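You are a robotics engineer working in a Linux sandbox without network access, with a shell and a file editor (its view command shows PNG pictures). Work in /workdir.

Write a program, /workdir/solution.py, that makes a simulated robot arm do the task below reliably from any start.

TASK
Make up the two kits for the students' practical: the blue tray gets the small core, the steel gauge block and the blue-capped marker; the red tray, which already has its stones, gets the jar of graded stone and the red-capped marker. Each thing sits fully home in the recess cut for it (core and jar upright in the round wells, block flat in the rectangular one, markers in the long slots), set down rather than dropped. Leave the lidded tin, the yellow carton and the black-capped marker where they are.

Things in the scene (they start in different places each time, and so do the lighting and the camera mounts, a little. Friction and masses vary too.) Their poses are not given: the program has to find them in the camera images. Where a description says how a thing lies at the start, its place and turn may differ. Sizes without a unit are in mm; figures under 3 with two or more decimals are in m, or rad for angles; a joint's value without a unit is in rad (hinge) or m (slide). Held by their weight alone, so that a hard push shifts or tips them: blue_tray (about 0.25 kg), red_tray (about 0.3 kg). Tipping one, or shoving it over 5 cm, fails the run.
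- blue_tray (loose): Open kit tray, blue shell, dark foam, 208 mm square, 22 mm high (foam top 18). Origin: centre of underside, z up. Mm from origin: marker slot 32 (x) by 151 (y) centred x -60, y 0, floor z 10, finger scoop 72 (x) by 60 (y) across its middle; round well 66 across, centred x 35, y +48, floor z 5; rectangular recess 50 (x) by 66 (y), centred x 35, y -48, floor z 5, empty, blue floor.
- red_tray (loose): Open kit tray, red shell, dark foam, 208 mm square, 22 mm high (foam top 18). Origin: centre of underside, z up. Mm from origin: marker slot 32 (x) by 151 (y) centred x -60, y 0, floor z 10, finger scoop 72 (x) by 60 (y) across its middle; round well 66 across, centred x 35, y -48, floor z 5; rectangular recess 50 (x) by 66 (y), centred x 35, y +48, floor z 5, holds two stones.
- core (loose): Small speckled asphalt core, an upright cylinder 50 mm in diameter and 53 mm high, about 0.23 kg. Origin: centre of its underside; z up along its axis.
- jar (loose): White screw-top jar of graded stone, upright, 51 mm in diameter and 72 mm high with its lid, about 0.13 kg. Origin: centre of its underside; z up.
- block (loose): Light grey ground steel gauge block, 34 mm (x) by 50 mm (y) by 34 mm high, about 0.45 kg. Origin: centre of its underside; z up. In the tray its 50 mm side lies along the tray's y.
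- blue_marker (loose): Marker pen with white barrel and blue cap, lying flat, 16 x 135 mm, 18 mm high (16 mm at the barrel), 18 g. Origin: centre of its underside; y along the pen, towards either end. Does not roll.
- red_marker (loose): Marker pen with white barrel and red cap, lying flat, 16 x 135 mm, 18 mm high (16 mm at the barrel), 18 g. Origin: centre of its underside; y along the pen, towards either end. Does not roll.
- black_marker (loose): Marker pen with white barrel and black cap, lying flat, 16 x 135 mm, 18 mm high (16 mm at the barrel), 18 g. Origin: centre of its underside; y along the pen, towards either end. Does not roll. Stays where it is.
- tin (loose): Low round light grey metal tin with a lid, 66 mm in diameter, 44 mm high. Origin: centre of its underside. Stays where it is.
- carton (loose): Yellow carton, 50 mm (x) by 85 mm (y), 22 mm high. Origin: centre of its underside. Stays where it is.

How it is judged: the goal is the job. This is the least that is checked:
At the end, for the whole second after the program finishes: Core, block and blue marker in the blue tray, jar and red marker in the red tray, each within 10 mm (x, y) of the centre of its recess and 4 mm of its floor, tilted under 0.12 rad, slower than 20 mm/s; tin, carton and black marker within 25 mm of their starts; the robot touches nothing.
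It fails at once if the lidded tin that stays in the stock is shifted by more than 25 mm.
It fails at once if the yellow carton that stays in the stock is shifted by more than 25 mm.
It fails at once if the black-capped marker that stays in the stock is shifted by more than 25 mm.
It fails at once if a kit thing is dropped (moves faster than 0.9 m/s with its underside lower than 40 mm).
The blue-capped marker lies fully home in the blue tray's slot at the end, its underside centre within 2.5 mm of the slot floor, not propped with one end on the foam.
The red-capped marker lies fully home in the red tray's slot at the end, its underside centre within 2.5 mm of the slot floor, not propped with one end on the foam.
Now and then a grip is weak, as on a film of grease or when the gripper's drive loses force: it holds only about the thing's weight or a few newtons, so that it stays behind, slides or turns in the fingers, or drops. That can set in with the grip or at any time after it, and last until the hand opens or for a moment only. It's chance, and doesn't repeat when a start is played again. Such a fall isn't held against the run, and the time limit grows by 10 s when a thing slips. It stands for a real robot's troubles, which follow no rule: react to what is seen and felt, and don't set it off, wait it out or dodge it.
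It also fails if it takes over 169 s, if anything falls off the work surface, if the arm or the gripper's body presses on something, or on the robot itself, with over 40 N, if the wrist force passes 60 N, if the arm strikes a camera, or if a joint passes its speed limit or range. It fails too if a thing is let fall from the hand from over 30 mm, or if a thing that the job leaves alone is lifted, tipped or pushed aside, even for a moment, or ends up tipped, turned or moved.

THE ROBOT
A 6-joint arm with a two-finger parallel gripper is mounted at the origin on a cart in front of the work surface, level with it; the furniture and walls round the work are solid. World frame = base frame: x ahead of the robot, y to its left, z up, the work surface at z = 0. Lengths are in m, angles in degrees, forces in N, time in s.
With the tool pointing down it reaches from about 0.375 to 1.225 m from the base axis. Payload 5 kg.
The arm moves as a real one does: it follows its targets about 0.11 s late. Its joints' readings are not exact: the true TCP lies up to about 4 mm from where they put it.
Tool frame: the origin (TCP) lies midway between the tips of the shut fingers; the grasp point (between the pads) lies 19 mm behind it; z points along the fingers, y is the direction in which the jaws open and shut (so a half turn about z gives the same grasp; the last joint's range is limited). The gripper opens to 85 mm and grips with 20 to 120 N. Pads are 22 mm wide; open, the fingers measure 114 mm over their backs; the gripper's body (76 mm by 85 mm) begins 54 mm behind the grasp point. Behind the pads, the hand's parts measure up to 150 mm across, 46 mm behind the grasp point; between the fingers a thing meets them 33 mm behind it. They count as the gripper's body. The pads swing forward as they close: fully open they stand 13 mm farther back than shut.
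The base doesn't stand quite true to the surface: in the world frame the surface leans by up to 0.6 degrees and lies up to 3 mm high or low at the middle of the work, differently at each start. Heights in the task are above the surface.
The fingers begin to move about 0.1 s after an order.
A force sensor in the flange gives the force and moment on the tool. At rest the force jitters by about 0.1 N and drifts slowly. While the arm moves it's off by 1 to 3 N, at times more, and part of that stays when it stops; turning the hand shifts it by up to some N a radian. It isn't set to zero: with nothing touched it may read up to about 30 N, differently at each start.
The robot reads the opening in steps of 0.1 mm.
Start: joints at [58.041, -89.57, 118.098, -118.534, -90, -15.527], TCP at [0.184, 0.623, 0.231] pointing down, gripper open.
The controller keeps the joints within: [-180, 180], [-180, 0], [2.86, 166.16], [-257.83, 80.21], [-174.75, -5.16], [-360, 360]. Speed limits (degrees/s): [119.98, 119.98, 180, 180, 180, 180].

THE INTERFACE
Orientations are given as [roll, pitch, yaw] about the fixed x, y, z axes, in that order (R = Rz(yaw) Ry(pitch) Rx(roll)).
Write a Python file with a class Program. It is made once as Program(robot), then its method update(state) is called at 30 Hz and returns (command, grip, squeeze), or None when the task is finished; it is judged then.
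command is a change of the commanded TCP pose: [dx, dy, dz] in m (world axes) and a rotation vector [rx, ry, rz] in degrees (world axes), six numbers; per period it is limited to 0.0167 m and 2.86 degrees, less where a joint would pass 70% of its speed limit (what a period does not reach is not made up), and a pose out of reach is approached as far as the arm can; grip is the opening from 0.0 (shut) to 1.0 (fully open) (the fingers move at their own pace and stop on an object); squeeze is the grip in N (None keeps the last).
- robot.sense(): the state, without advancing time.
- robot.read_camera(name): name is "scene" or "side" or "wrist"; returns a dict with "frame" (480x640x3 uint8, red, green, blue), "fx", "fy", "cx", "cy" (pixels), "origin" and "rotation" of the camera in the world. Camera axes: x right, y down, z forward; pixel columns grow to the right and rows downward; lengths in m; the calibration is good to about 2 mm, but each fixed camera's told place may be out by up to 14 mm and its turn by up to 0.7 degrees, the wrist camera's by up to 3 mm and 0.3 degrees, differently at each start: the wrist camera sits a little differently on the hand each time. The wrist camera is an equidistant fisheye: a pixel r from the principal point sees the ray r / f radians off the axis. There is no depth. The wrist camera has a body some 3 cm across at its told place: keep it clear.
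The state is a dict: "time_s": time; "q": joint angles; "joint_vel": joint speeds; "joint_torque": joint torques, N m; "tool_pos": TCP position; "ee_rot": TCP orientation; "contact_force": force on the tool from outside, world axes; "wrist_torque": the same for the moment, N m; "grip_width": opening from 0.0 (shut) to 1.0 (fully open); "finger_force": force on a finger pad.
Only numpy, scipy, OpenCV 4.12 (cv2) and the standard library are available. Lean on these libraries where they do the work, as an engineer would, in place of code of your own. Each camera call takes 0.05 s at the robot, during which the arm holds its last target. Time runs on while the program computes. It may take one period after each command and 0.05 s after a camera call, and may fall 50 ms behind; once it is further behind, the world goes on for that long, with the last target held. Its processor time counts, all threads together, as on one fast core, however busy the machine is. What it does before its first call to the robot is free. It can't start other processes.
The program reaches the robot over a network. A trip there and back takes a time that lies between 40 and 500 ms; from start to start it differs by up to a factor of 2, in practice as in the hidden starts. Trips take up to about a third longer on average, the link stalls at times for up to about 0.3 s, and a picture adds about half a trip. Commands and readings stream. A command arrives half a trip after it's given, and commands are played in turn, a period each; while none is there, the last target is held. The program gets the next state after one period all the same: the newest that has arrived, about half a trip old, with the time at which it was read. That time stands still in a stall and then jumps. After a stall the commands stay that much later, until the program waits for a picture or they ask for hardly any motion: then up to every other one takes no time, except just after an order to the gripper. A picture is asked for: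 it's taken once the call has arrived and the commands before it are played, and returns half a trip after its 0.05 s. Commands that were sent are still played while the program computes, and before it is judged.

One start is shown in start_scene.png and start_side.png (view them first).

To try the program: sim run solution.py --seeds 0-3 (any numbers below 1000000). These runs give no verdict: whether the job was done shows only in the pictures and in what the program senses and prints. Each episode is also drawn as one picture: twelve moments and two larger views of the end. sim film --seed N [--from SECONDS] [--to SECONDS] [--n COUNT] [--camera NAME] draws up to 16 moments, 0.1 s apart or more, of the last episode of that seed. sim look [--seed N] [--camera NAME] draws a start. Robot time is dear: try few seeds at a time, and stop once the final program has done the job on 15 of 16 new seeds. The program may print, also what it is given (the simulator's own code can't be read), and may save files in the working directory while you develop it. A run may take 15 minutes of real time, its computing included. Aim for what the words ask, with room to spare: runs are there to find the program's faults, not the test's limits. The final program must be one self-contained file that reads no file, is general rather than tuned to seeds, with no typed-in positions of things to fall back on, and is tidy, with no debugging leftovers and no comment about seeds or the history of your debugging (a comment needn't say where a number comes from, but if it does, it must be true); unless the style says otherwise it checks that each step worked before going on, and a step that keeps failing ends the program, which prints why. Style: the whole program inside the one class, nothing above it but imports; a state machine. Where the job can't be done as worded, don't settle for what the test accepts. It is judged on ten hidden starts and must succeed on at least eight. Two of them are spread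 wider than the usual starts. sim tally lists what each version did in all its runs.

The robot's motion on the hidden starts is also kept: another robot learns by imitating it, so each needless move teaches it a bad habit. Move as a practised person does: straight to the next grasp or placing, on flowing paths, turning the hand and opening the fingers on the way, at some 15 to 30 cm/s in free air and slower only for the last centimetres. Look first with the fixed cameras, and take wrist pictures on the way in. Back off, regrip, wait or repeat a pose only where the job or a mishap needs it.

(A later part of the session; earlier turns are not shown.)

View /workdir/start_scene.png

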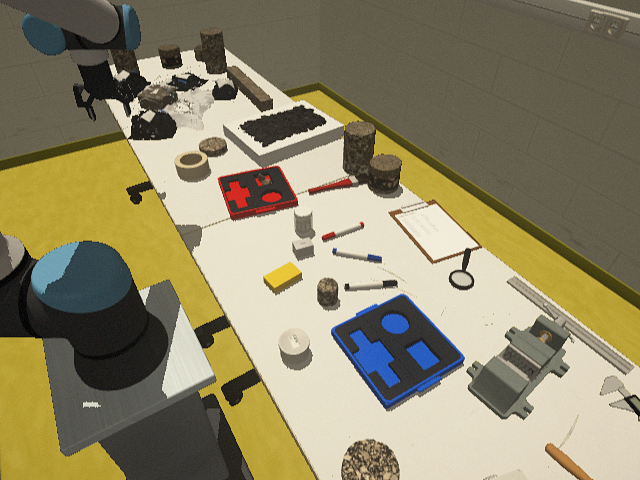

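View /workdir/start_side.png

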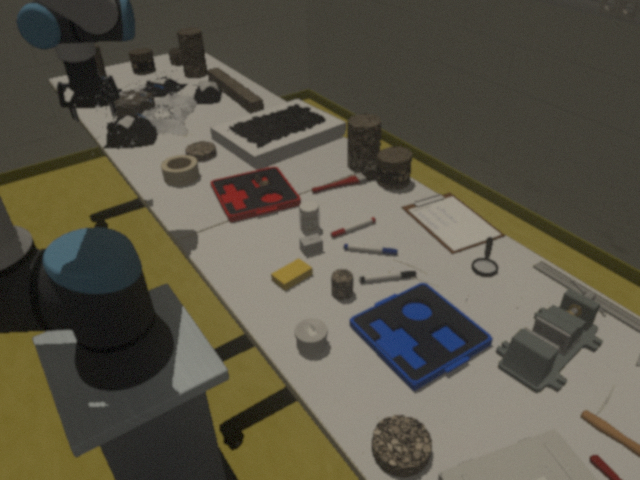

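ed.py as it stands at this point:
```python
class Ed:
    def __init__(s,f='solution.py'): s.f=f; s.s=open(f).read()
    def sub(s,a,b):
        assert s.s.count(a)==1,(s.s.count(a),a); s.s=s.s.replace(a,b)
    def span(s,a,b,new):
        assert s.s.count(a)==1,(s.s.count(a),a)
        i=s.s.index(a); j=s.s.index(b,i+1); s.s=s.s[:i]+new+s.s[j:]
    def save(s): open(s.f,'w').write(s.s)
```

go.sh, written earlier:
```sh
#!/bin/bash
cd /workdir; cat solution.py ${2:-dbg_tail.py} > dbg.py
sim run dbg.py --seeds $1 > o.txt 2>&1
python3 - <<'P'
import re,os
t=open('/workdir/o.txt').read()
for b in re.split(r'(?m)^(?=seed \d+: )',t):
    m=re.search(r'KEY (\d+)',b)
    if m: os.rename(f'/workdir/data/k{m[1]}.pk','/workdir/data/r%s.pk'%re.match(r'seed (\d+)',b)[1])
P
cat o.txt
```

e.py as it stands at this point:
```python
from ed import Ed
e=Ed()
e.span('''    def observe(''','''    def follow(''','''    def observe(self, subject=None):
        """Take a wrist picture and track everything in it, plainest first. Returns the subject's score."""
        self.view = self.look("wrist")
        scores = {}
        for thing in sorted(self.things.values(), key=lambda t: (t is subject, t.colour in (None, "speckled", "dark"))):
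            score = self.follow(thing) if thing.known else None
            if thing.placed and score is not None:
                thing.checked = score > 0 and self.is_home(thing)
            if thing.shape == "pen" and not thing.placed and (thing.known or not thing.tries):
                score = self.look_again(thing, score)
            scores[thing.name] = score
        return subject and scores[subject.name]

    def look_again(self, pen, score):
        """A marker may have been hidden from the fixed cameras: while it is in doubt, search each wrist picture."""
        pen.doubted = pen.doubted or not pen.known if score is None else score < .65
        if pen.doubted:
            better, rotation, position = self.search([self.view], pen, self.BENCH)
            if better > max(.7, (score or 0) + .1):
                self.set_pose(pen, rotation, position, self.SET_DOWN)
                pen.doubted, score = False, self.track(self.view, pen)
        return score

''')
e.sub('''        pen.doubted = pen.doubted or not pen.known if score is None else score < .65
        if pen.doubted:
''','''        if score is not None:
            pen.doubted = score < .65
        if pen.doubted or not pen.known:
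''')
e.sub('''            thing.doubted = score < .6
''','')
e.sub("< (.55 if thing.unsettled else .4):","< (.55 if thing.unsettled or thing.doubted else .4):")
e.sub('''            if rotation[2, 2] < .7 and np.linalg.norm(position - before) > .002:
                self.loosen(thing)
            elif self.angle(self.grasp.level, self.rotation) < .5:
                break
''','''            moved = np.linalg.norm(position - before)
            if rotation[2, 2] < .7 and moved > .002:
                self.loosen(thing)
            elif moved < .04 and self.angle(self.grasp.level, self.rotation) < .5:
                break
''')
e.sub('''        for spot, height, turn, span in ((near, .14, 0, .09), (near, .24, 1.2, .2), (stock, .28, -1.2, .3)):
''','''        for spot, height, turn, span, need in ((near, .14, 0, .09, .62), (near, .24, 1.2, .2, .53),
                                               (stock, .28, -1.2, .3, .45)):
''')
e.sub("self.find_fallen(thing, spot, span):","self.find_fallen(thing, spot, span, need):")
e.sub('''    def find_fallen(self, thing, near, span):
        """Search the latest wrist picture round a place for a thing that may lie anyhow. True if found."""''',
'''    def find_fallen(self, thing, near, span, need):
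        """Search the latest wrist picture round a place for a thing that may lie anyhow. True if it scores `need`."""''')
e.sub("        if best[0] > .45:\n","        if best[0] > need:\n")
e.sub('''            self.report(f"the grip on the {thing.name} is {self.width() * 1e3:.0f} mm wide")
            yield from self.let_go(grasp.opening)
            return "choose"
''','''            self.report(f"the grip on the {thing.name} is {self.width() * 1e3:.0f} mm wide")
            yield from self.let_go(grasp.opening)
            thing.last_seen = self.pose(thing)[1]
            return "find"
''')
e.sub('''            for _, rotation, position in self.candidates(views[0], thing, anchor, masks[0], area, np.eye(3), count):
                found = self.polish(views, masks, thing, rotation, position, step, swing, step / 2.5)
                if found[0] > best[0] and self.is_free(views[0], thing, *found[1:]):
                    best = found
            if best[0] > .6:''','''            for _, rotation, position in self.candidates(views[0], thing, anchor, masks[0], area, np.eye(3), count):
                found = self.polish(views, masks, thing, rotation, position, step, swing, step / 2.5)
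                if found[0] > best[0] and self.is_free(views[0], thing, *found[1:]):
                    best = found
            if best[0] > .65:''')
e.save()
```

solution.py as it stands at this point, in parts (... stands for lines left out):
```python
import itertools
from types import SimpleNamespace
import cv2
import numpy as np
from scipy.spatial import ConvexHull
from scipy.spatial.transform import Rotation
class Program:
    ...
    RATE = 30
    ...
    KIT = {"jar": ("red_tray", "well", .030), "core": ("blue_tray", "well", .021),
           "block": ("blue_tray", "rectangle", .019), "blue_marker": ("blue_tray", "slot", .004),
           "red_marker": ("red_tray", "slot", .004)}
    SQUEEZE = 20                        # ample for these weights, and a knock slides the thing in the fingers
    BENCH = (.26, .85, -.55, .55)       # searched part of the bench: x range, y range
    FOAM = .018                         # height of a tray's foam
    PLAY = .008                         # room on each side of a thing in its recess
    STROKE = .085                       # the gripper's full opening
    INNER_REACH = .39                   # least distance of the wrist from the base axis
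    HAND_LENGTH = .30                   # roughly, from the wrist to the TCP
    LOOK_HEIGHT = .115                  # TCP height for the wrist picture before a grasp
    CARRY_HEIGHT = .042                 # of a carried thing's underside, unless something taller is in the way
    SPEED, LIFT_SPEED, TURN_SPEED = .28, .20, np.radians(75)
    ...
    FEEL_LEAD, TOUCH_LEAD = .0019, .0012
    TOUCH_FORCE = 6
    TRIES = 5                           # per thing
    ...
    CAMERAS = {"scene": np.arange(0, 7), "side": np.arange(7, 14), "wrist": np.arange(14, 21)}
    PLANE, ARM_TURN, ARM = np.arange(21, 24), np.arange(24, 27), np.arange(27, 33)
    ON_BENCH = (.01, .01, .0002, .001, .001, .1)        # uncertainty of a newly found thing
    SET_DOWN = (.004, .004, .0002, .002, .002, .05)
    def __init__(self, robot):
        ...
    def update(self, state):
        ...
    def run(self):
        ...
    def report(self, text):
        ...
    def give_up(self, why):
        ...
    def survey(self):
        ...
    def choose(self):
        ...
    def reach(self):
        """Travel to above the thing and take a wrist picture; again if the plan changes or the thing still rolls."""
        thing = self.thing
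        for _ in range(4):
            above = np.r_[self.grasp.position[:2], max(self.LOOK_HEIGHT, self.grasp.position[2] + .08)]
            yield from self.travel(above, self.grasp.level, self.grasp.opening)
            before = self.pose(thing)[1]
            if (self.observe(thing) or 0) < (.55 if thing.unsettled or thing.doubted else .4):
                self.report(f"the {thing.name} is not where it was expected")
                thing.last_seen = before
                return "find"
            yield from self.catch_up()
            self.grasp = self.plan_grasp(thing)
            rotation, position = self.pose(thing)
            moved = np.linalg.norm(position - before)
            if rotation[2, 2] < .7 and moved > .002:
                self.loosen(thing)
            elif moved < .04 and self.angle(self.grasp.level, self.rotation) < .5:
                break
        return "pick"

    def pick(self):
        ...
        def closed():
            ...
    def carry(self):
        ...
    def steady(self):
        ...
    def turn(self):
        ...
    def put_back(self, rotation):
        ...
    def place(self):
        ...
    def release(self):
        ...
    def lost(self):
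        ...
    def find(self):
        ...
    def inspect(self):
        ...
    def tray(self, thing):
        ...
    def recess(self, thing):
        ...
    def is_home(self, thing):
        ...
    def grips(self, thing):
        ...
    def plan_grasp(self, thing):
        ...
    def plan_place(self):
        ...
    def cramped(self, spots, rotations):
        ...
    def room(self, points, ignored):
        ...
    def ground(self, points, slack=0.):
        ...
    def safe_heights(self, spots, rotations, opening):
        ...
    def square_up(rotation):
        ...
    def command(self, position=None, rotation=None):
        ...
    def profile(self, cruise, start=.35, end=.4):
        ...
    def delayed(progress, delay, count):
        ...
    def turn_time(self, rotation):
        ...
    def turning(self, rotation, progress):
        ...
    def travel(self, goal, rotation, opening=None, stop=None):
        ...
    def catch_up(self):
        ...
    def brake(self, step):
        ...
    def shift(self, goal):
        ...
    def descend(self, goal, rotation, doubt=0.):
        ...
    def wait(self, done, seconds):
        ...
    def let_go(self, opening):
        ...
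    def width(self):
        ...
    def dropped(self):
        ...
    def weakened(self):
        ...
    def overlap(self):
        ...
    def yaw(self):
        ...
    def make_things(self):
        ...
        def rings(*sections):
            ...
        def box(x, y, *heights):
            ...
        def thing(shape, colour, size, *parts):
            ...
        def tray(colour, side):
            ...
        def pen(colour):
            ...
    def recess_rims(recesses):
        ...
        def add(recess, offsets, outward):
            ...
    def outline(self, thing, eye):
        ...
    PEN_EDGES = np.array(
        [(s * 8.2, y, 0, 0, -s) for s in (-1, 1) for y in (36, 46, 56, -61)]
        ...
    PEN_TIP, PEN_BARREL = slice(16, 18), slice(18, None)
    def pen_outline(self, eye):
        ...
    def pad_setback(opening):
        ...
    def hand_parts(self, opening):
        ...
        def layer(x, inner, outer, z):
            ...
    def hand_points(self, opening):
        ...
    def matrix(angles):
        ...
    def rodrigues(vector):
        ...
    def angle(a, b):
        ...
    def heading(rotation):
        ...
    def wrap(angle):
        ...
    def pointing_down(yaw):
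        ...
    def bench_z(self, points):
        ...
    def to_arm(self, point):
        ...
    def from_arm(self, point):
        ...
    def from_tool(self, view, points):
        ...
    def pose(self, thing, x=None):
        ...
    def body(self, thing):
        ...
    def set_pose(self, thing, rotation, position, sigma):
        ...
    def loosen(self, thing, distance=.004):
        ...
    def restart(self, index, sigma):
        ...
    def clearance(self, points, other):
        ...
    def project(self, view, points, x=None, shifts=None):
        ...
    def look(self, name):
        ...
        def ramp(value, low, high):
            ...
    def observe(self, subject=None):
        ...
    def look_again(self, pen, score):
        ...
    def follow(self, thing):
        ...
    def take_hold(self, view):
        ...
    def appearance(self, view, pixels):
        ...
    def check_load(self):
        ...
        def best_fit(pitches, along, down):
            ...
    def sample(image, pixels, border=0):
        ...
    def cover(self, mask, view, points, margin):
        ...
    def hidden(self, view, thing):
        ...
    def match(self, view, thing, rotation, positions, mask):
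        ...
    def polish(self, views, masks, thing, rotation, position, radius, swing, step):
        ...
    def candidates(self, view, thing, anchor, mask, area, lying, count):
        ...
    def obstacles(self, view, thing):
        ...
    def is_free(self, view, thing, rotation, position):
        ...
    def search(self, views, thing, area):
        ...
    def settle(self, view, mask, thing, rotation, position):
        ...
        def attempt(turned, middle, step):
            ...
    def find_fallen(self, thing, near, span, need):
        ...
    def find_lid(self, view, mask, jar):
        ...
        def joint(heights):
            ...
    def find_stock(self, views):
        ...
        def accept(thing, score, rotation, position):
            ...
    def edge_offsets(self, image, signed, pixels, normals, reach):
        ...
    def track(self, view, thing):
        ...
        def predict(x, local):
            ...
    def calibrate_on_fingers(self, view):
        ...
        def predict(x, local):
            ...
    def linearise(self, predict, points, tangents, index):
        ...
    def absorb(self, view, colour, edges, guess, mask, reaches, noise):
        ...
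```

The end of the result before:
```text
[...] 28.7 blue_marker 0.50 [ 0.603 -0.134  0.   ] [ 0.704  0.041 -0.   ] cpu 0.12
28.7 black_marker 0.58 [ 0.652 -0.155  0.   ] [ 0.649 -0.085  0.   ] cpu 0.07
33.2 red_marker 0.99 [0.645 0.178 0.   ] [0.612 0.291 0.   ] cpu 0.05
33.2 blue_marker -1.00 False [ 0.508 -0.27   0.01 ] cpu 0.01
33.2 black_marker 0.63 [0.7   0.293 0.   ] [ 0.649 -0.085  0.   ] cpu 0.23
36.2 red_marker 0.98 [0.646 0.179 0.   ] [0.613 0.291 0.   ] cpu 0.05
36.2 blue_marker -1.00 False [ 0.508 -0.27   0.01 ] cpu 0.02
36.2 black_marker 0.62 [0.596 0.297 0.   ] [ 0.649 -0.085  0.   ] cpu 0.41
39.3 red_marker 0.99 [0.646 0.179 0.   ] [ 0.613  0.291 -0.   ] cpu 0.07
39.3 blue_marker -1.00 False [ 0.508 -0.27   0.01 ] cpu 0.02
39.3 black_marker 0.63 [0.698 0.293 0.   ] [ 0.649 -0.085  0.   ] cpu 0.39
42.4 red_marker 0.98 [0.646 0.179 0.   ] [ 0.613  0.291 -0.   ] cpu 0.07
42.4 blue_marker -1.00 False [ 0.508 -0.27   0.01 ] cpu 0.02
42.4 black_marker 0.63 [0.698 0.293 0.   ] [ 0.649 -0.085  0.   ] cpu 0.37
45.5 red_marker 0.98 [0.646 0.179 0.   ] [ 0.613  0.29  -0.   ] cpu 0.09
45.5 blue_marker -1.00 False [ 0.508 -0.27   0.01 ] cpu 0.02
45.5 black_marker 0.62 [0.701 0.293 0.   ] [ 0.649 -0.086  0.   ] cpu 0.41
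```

```bash
cd /workdir && cat > e.py <<'E'
from ed import Ed
e=Ed()
e.sub("if better > max(.7, (score or 0) + .1):","if better > .75:")
e.sub('''            if (self.observe(thing) or 0) < (.55 if thing.unsettled or thing.doubted else .4):
''','''            need = .4 if thing.colour == "speckled" and not thing.unsettled else .55
            if (self.observe(thing) or 0) < need:
''')
e.save()
E
python3 e.py; ./go.sh 35-39 | grep -v "load \["
```

```text
seed 35: ran (42.12 s, 1.22 s of it while the program computed)
  peaks (forces smoothed over 0.04 s; joint_speed as a share of its limit): {'wrist_N': 24.42, 'joint_speed': 0.36}
  printed:
       4.3 s    see red_tr:0.83/7.6 blue_m:0.99/8.2 core:0.96/5.4 jar:0.78/5.7
       7.5 s    see red_ma:0.44/5.4 red_tr:1.00/2.4
       9.2 s    early -1.2
       9.5 s  the jar is set down
      11.0 s    see red_tr:0.94/0.1 blue_m:0.97/0.1 red_ma:0.50/0.7 red_ma:0.98/1.5 jar:0.82/0.6 core:0.96/0.3
      14.7 s    see carton:0.80/1.1 tin:0.91/2.6 black_:0.99/2.5 blue_t:0.92/0.4
      14.7 s  the core has shifted in the fingers
      16.3 s    early 0.8
      16.6 s  the core is set down
      17.7 s    see blue_t:0.85/0.3 carton:0.80/0.1 tin:0.91/0.3 black_:0.99/0.1
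      17.7 s    fallen True up [0. 0. 1.] at [ 591. -201.    5.] cpu 0.08
      17.7 s  the core is home
      19.3 s    see blue_m:0.96/0.3 black_:0.98/0.5 block:0.86/1.2
      22.9 s    see core:0.75/0.4 blue_t:1.04/0.1
      24.1 s    early -0.0
      24.4 s  the block is set down
      26.5 s    see red_ma:0.97/0.3 blue_m:0.97/0.3
      30.1 s    see core:0.95/0.1 blue_t:1.00/0.4
      31.5 s    early -0.6
      31.8 s  the blue_marker is set down
      34.2 s    see red_tr:0.95/0.1 jar:0.91/0.2 red_ma:0.98/0.4
      37.8 s    see red_tr:0.95/0.2
      39.3 s    early -1.0
      39.6 s  the red_marker is set down
      40.7 s    see red_tr:0.95/0.1 red_ma:0.75/0.6
      40.7 s  both kits are made up
        jar [ 0.6  0.2 -0.1] True
        core [ 1.   0.7 -0. ] True
        block [ 0.6 -0.3  0. ] True
        blue_marker [ 0.2 -0.2 -0. ] True
        red_marker [ 0.  -0.7 -0. ] True
       wrist [-0.3 -1.3 -1.4  0.9 -1.6  1.3  0. ] plane [  0.4  -4.7   4.1   2.1   0.6 -10.3]
    KEY 71438
seed 36: ran (39.84 s, 0.86 s of it while the program computed)
  peaks (forces smoothed over 0.04 s; joint_speed as a share of its limit): {'wrist_N': 22.36, 'joint_speed': 0.51}
  printed:
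       4.2 s    see blue_m:0.98/6.5 red_ma:0.92/3.3 core:0.93/4.7 tin:0.88/2.0 jar:0.76/1.0
       7.4 s    see red_tr:0.86/2.8
       8.7 s    early -0.7
       8.9 s  the jar is set down
      10.6 s    see red_ma:0.96/0.9 tin:0.82/0.5 core:0.93/0.6
      14.8 s    see blue_t:0.84/6.1
      15.8 s    early 0.6
      16.1 s  the core is set down
      17.8 s    see blue_t:0.93/0.6 carton:0.99/0.2 blue_m:0.90/0.5 black_:0.99/1.4 block:0.84/0.8
      21.0 s    see core:0.77/1.7 blue_t:1.02/0.8
      22.0 s    early 0.6
      22.3 s  the block is set down
      24.3 s    see red_ma:0.95/0.7 black_:0.86/0.8 blue_m:0.96/0.1
      28.1 s    see block:0.96/1.7 blue_t:0.91/0.8
      29.4 s    early -0.0
      29.6 s  the blue_marker is set down
      32.6 s    see red_tr:0.79/0.9 red_ma:0.96/0.4
      35.9 s    see jar:0.72/5.8 red_tr:1.03/0.4
      37.1 s    early -0.1
      37.4 s  the red_marker is set down
      38.4 s    see red_tr:0.96/0.2 red_ma:0.76/0.7 jar:0.90/0.2
      38.4 s  both kits are made up
        jar [-0.9 -2.1 -0. ] True
        core [-0.5  0.7 -0. ] True
        block [-0.1  0.5 -0. ] True
        blue_marker [ 0.3  0.1 -0. ] True
        red_marker [-0.3 -0.4 -0. ] True
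       wrist [-1.1  0.4 -0.  -1.6 -0.4  0.9 -0.1] plane [ 1.5 -7.4 -1.4  2.3  1.2 -7.7]
    KEY 77202
seed 37: ran (42.27 s, 0.81 s of it while the program computed)
  peaks (forces smoothed over 0.04 s; joint_speed as a share of its limit): {'wrist_N': 23.98, 'joint_speed': 0.33}
  printed:
       4.1 s    see red_tr:0.91/6.3 blue_m:0.99/1.8 red_ma:0.96/2.1 black_:0.99/4.7 jar:0.85/2.7
       7.0 s    see red_tr:1.01/1.0
       8.4 s    early -0.2
       8.7 s  the jar is set down
      11.1 s    see blue_t:0.88/4.8 carton:1.01/1.0 core:0.98/2.0
      14.3 s    see blue_t:0.92/0.9
      14.3 s  the core has shifted in the fingers
      16.0 s    early -0.4
      16.3 s  the core is set down
      17.4 s    see blue_t:0.86/0.2 carton:0.92/0.4 block:0.88/0.4
      17.4 s    fallen True up [0. 0. 1.] at [ 617. -248.    5.] cpu 0.06
      17.4 s  the core is home
      19.1 s    see carton:1.00/0.3 blue_m:0.99/0.6 red_ma:0.98/0.2 tin:0.92/0.5 block:0.85/1.0
      22.8 s    see core:0.83/0.4 blue_t:1.04/0.2
      23.9 s    early 0.4
      24.2 s  the block is set down
      26.7 s    see red_tr:0.94/0.0 red_ma:1.00/0.2 jar:0.90/0.7 black_:0.99/0.2 blue_m:0.96/0.1
      30.5 s    see core:0.88/0.2 blue_t:1.07/0.3
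      31.7 s    early 0.6
      31.9 s  the blue_marker is set down
      34.0 s    see black_:0.98/0.2 red_ma:0.98/0.0
      38.1 s    see red_tr:0.97/0.3
      39.4 s    early -0.2
      39.7 s  the red_marker is set down
      40.8 s    see red_tr:0.98/0.2 red_ma:0.71/1.9
      40.8 s  both kits are made up
        jar [ 0.9 -0.6 -0. ] True
        core [ 1.2 -0.2 -0. ] True
        block [ 0.7 -0.  -0. ] True
        blue_marker [ 0.2 -0.2 -0. ] True
        red_marker [-1.9 -0.7 -0. ] True
       wrist [ 1.  -0.5 -1.3  0.9 -0.6  0.6 -0.5] plane [-0.  -0.8 -7.4  2.8  0.6 -8.2]
    KEY 80041
seed 38: ran (45.7 s, 1.85 s of it while the program computed)
  peaks (forces smoothed over 0.04 s; joint_speed as a share of its limit): {'wrist_N': 32.19, 'joint_speed': 0.32}
  printed:
       5.5 s    see carton:0.86/9.1 core:0.58/2.9 tin:0.95/1.8 black_:0.97/5.9 jar:0.84/3.0
       8.7 s    see red_tr:0.87/0.5
      10.2 s    early -0.8
      10.5 s  the jar is set down
      12.8 s    see blue_t:0.78/4.3 carton:0.71/0.9 blue_m:0.94/1.8 red_ma:0.99/0.4 block:0.85/2.3 black_:0.97/0.1 core:0.85/0.5
      14.8 s    WEAK 11.0
      15.1 s  the core slipped out of the fingers
      15.8 s    see blue_t:0.86/0.4 carton:0.62/0.1 blue_m:0.94/0.0 red_ma:0.99/0.1 block:0.87/0.1 black_:0.97/0.1 core:0.77/4.0
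      19.2 s    see blue_t:0.93/1.1
      19.2 s  the core has shifted in the fingers
      20.8 s    early 1.1
      21.1 s  the core is set down
      22.2 s    see blue_t:0.85/0.3
      22.2 s    fallen True up [0. 0. 1.] at [468. 362.   5.] cpu 0.33
      22.2 s  the core is home
      23.8 s    see blue_t:0.92/0.3 carton:0.65/0.1 blue_m:0.94/0.2 red_ma:0.99/0.1 core:0.83/0.2 block:0.82/0.1
      26.8 s    see core:0.76/0.3 blue_t:0.99/0.0
      28.0 s    early 0.2
      28.3 s  the block is set down
      30.1 s    see red_ma:0.98/0.2 block:0.85/0.8 blue_m:0.90/0.2
      33.8 s    see core:0.81/0.1 blue_t:1.04/0.2
      35.4 s    early -1.3
      35.6 s  the blue_marker is set down
      37.5 s    see blue_t:0.85/0.0 block:0.94/0.5 red_ma:0.99/0.1
      41.4 s    see red_tr:0.84/0.6
      42.9 s    early -0.5
      43.1 s  the red_marker is set down
      44.2 s    see red_tr:0.90/0.3 red_ma:0.70/1.8
      44.2 s  both kits are made up
        jar [ 1.2  0.1 -0. ] True
        core [-0.  -1.1  0.1] True
        block [0.3 1.  0. ] True
        blue_marker [ 0.1  0.1 -0. ] True
        red_marker [ 2.   0.6 -0. ] True
       wrist [-0.2 -1.5  0.8  1.  -1.2  0.7  0.3] plane [ 0.9  1.3 -7.   2.4  3.2 -7. ]
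    KEY 76517
seed 39: ran (40.66 s, 0.74 s of it while the program computed)
  peaks (forces smoothed over 0.04 s; joint_speed as a share of its limit): {'wrist_N': 24.5, 'joint_speed': 0.37}
  printed:
       4.5 s    see carton:0.95/8.5 blue_m:0.97/3.3 core:1.00/4.4 block:0.97/3.6 black_:0.96/2.3 jar:0.83/2.6
       8.3 s    see red_tr:0.89/2.8
       9.6 s    early 0.0
       9.9 s  the jar is set down
      11.9 s    see carton:0.98/0.4 blue_m:1.02/0.4 red_ma:0.97/0.9 tin:0.90/2.3 core:0.97/0.4
      15.1 s    see black_:0.99/2.3 blue_t:0.92/1.4
      16.3 s    early 0.1
      16.6 s  the core is set down
      18.1 s    see carton:0.94/0.1 blue_m:0.99/0.1 red_ma:0.97/0.3 block:0.93/0.1
      21.3 s    see core:0.77/1.8 blue_t:1.04/0.4
      22.4 s    early 0.2
      22.7 s  the block is set down
      24.7 s    see carton:0.97/0.2 red_ma:0.99/0.2 tin:0.91/0.3 blue_m:1.00/0.1
      28.3 s    see core:0.89/0.2 blue_t:0.98/0.5
      29.8 s    early -1.2
      30.0 s  the blue_marker is set down
      32.2 s    see carton:1.00/0.2 red_ma:0.99/0.2
      36.2 s    see red_tr:0.94/0.4
      37.9 s    early -2.0
      38.1 s  the red_marker is set down
      39.2 s    see red_tr:0.99/0.2 red_ma:0.73/2.4
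      39.2 s  both kits are made up
        jar [ 0.6 -0.9 -0. ] True
        core [0.1 0.2 0.1] True
        block [ 0.5 -0.3  0. ] True
        blue_marker [ 0.1 -0.1 -0. ] True
        red_marker [ 2.6  0.1 -0. ] True
       wrist [-0.8  0.8  0.2  2.  -1.3  1.  -0.4] plane [ 2.1  0.4  7.5  4.4  2.8 -8.6]
    KEY 91886
seed 35 drawn, picture: /workdir/pics/film_65_35.png
seed 36 drawn, picture: /workdir/pics/film_65_36.png
seed 37 drawn, picture: /workdir/pics/film_65_37.png
seed 38 drawn, picture: /workdir/pics/film_65_38.png
seed 39 drawn, picture: /workdir/pics/film_65_39.png
5 run
```

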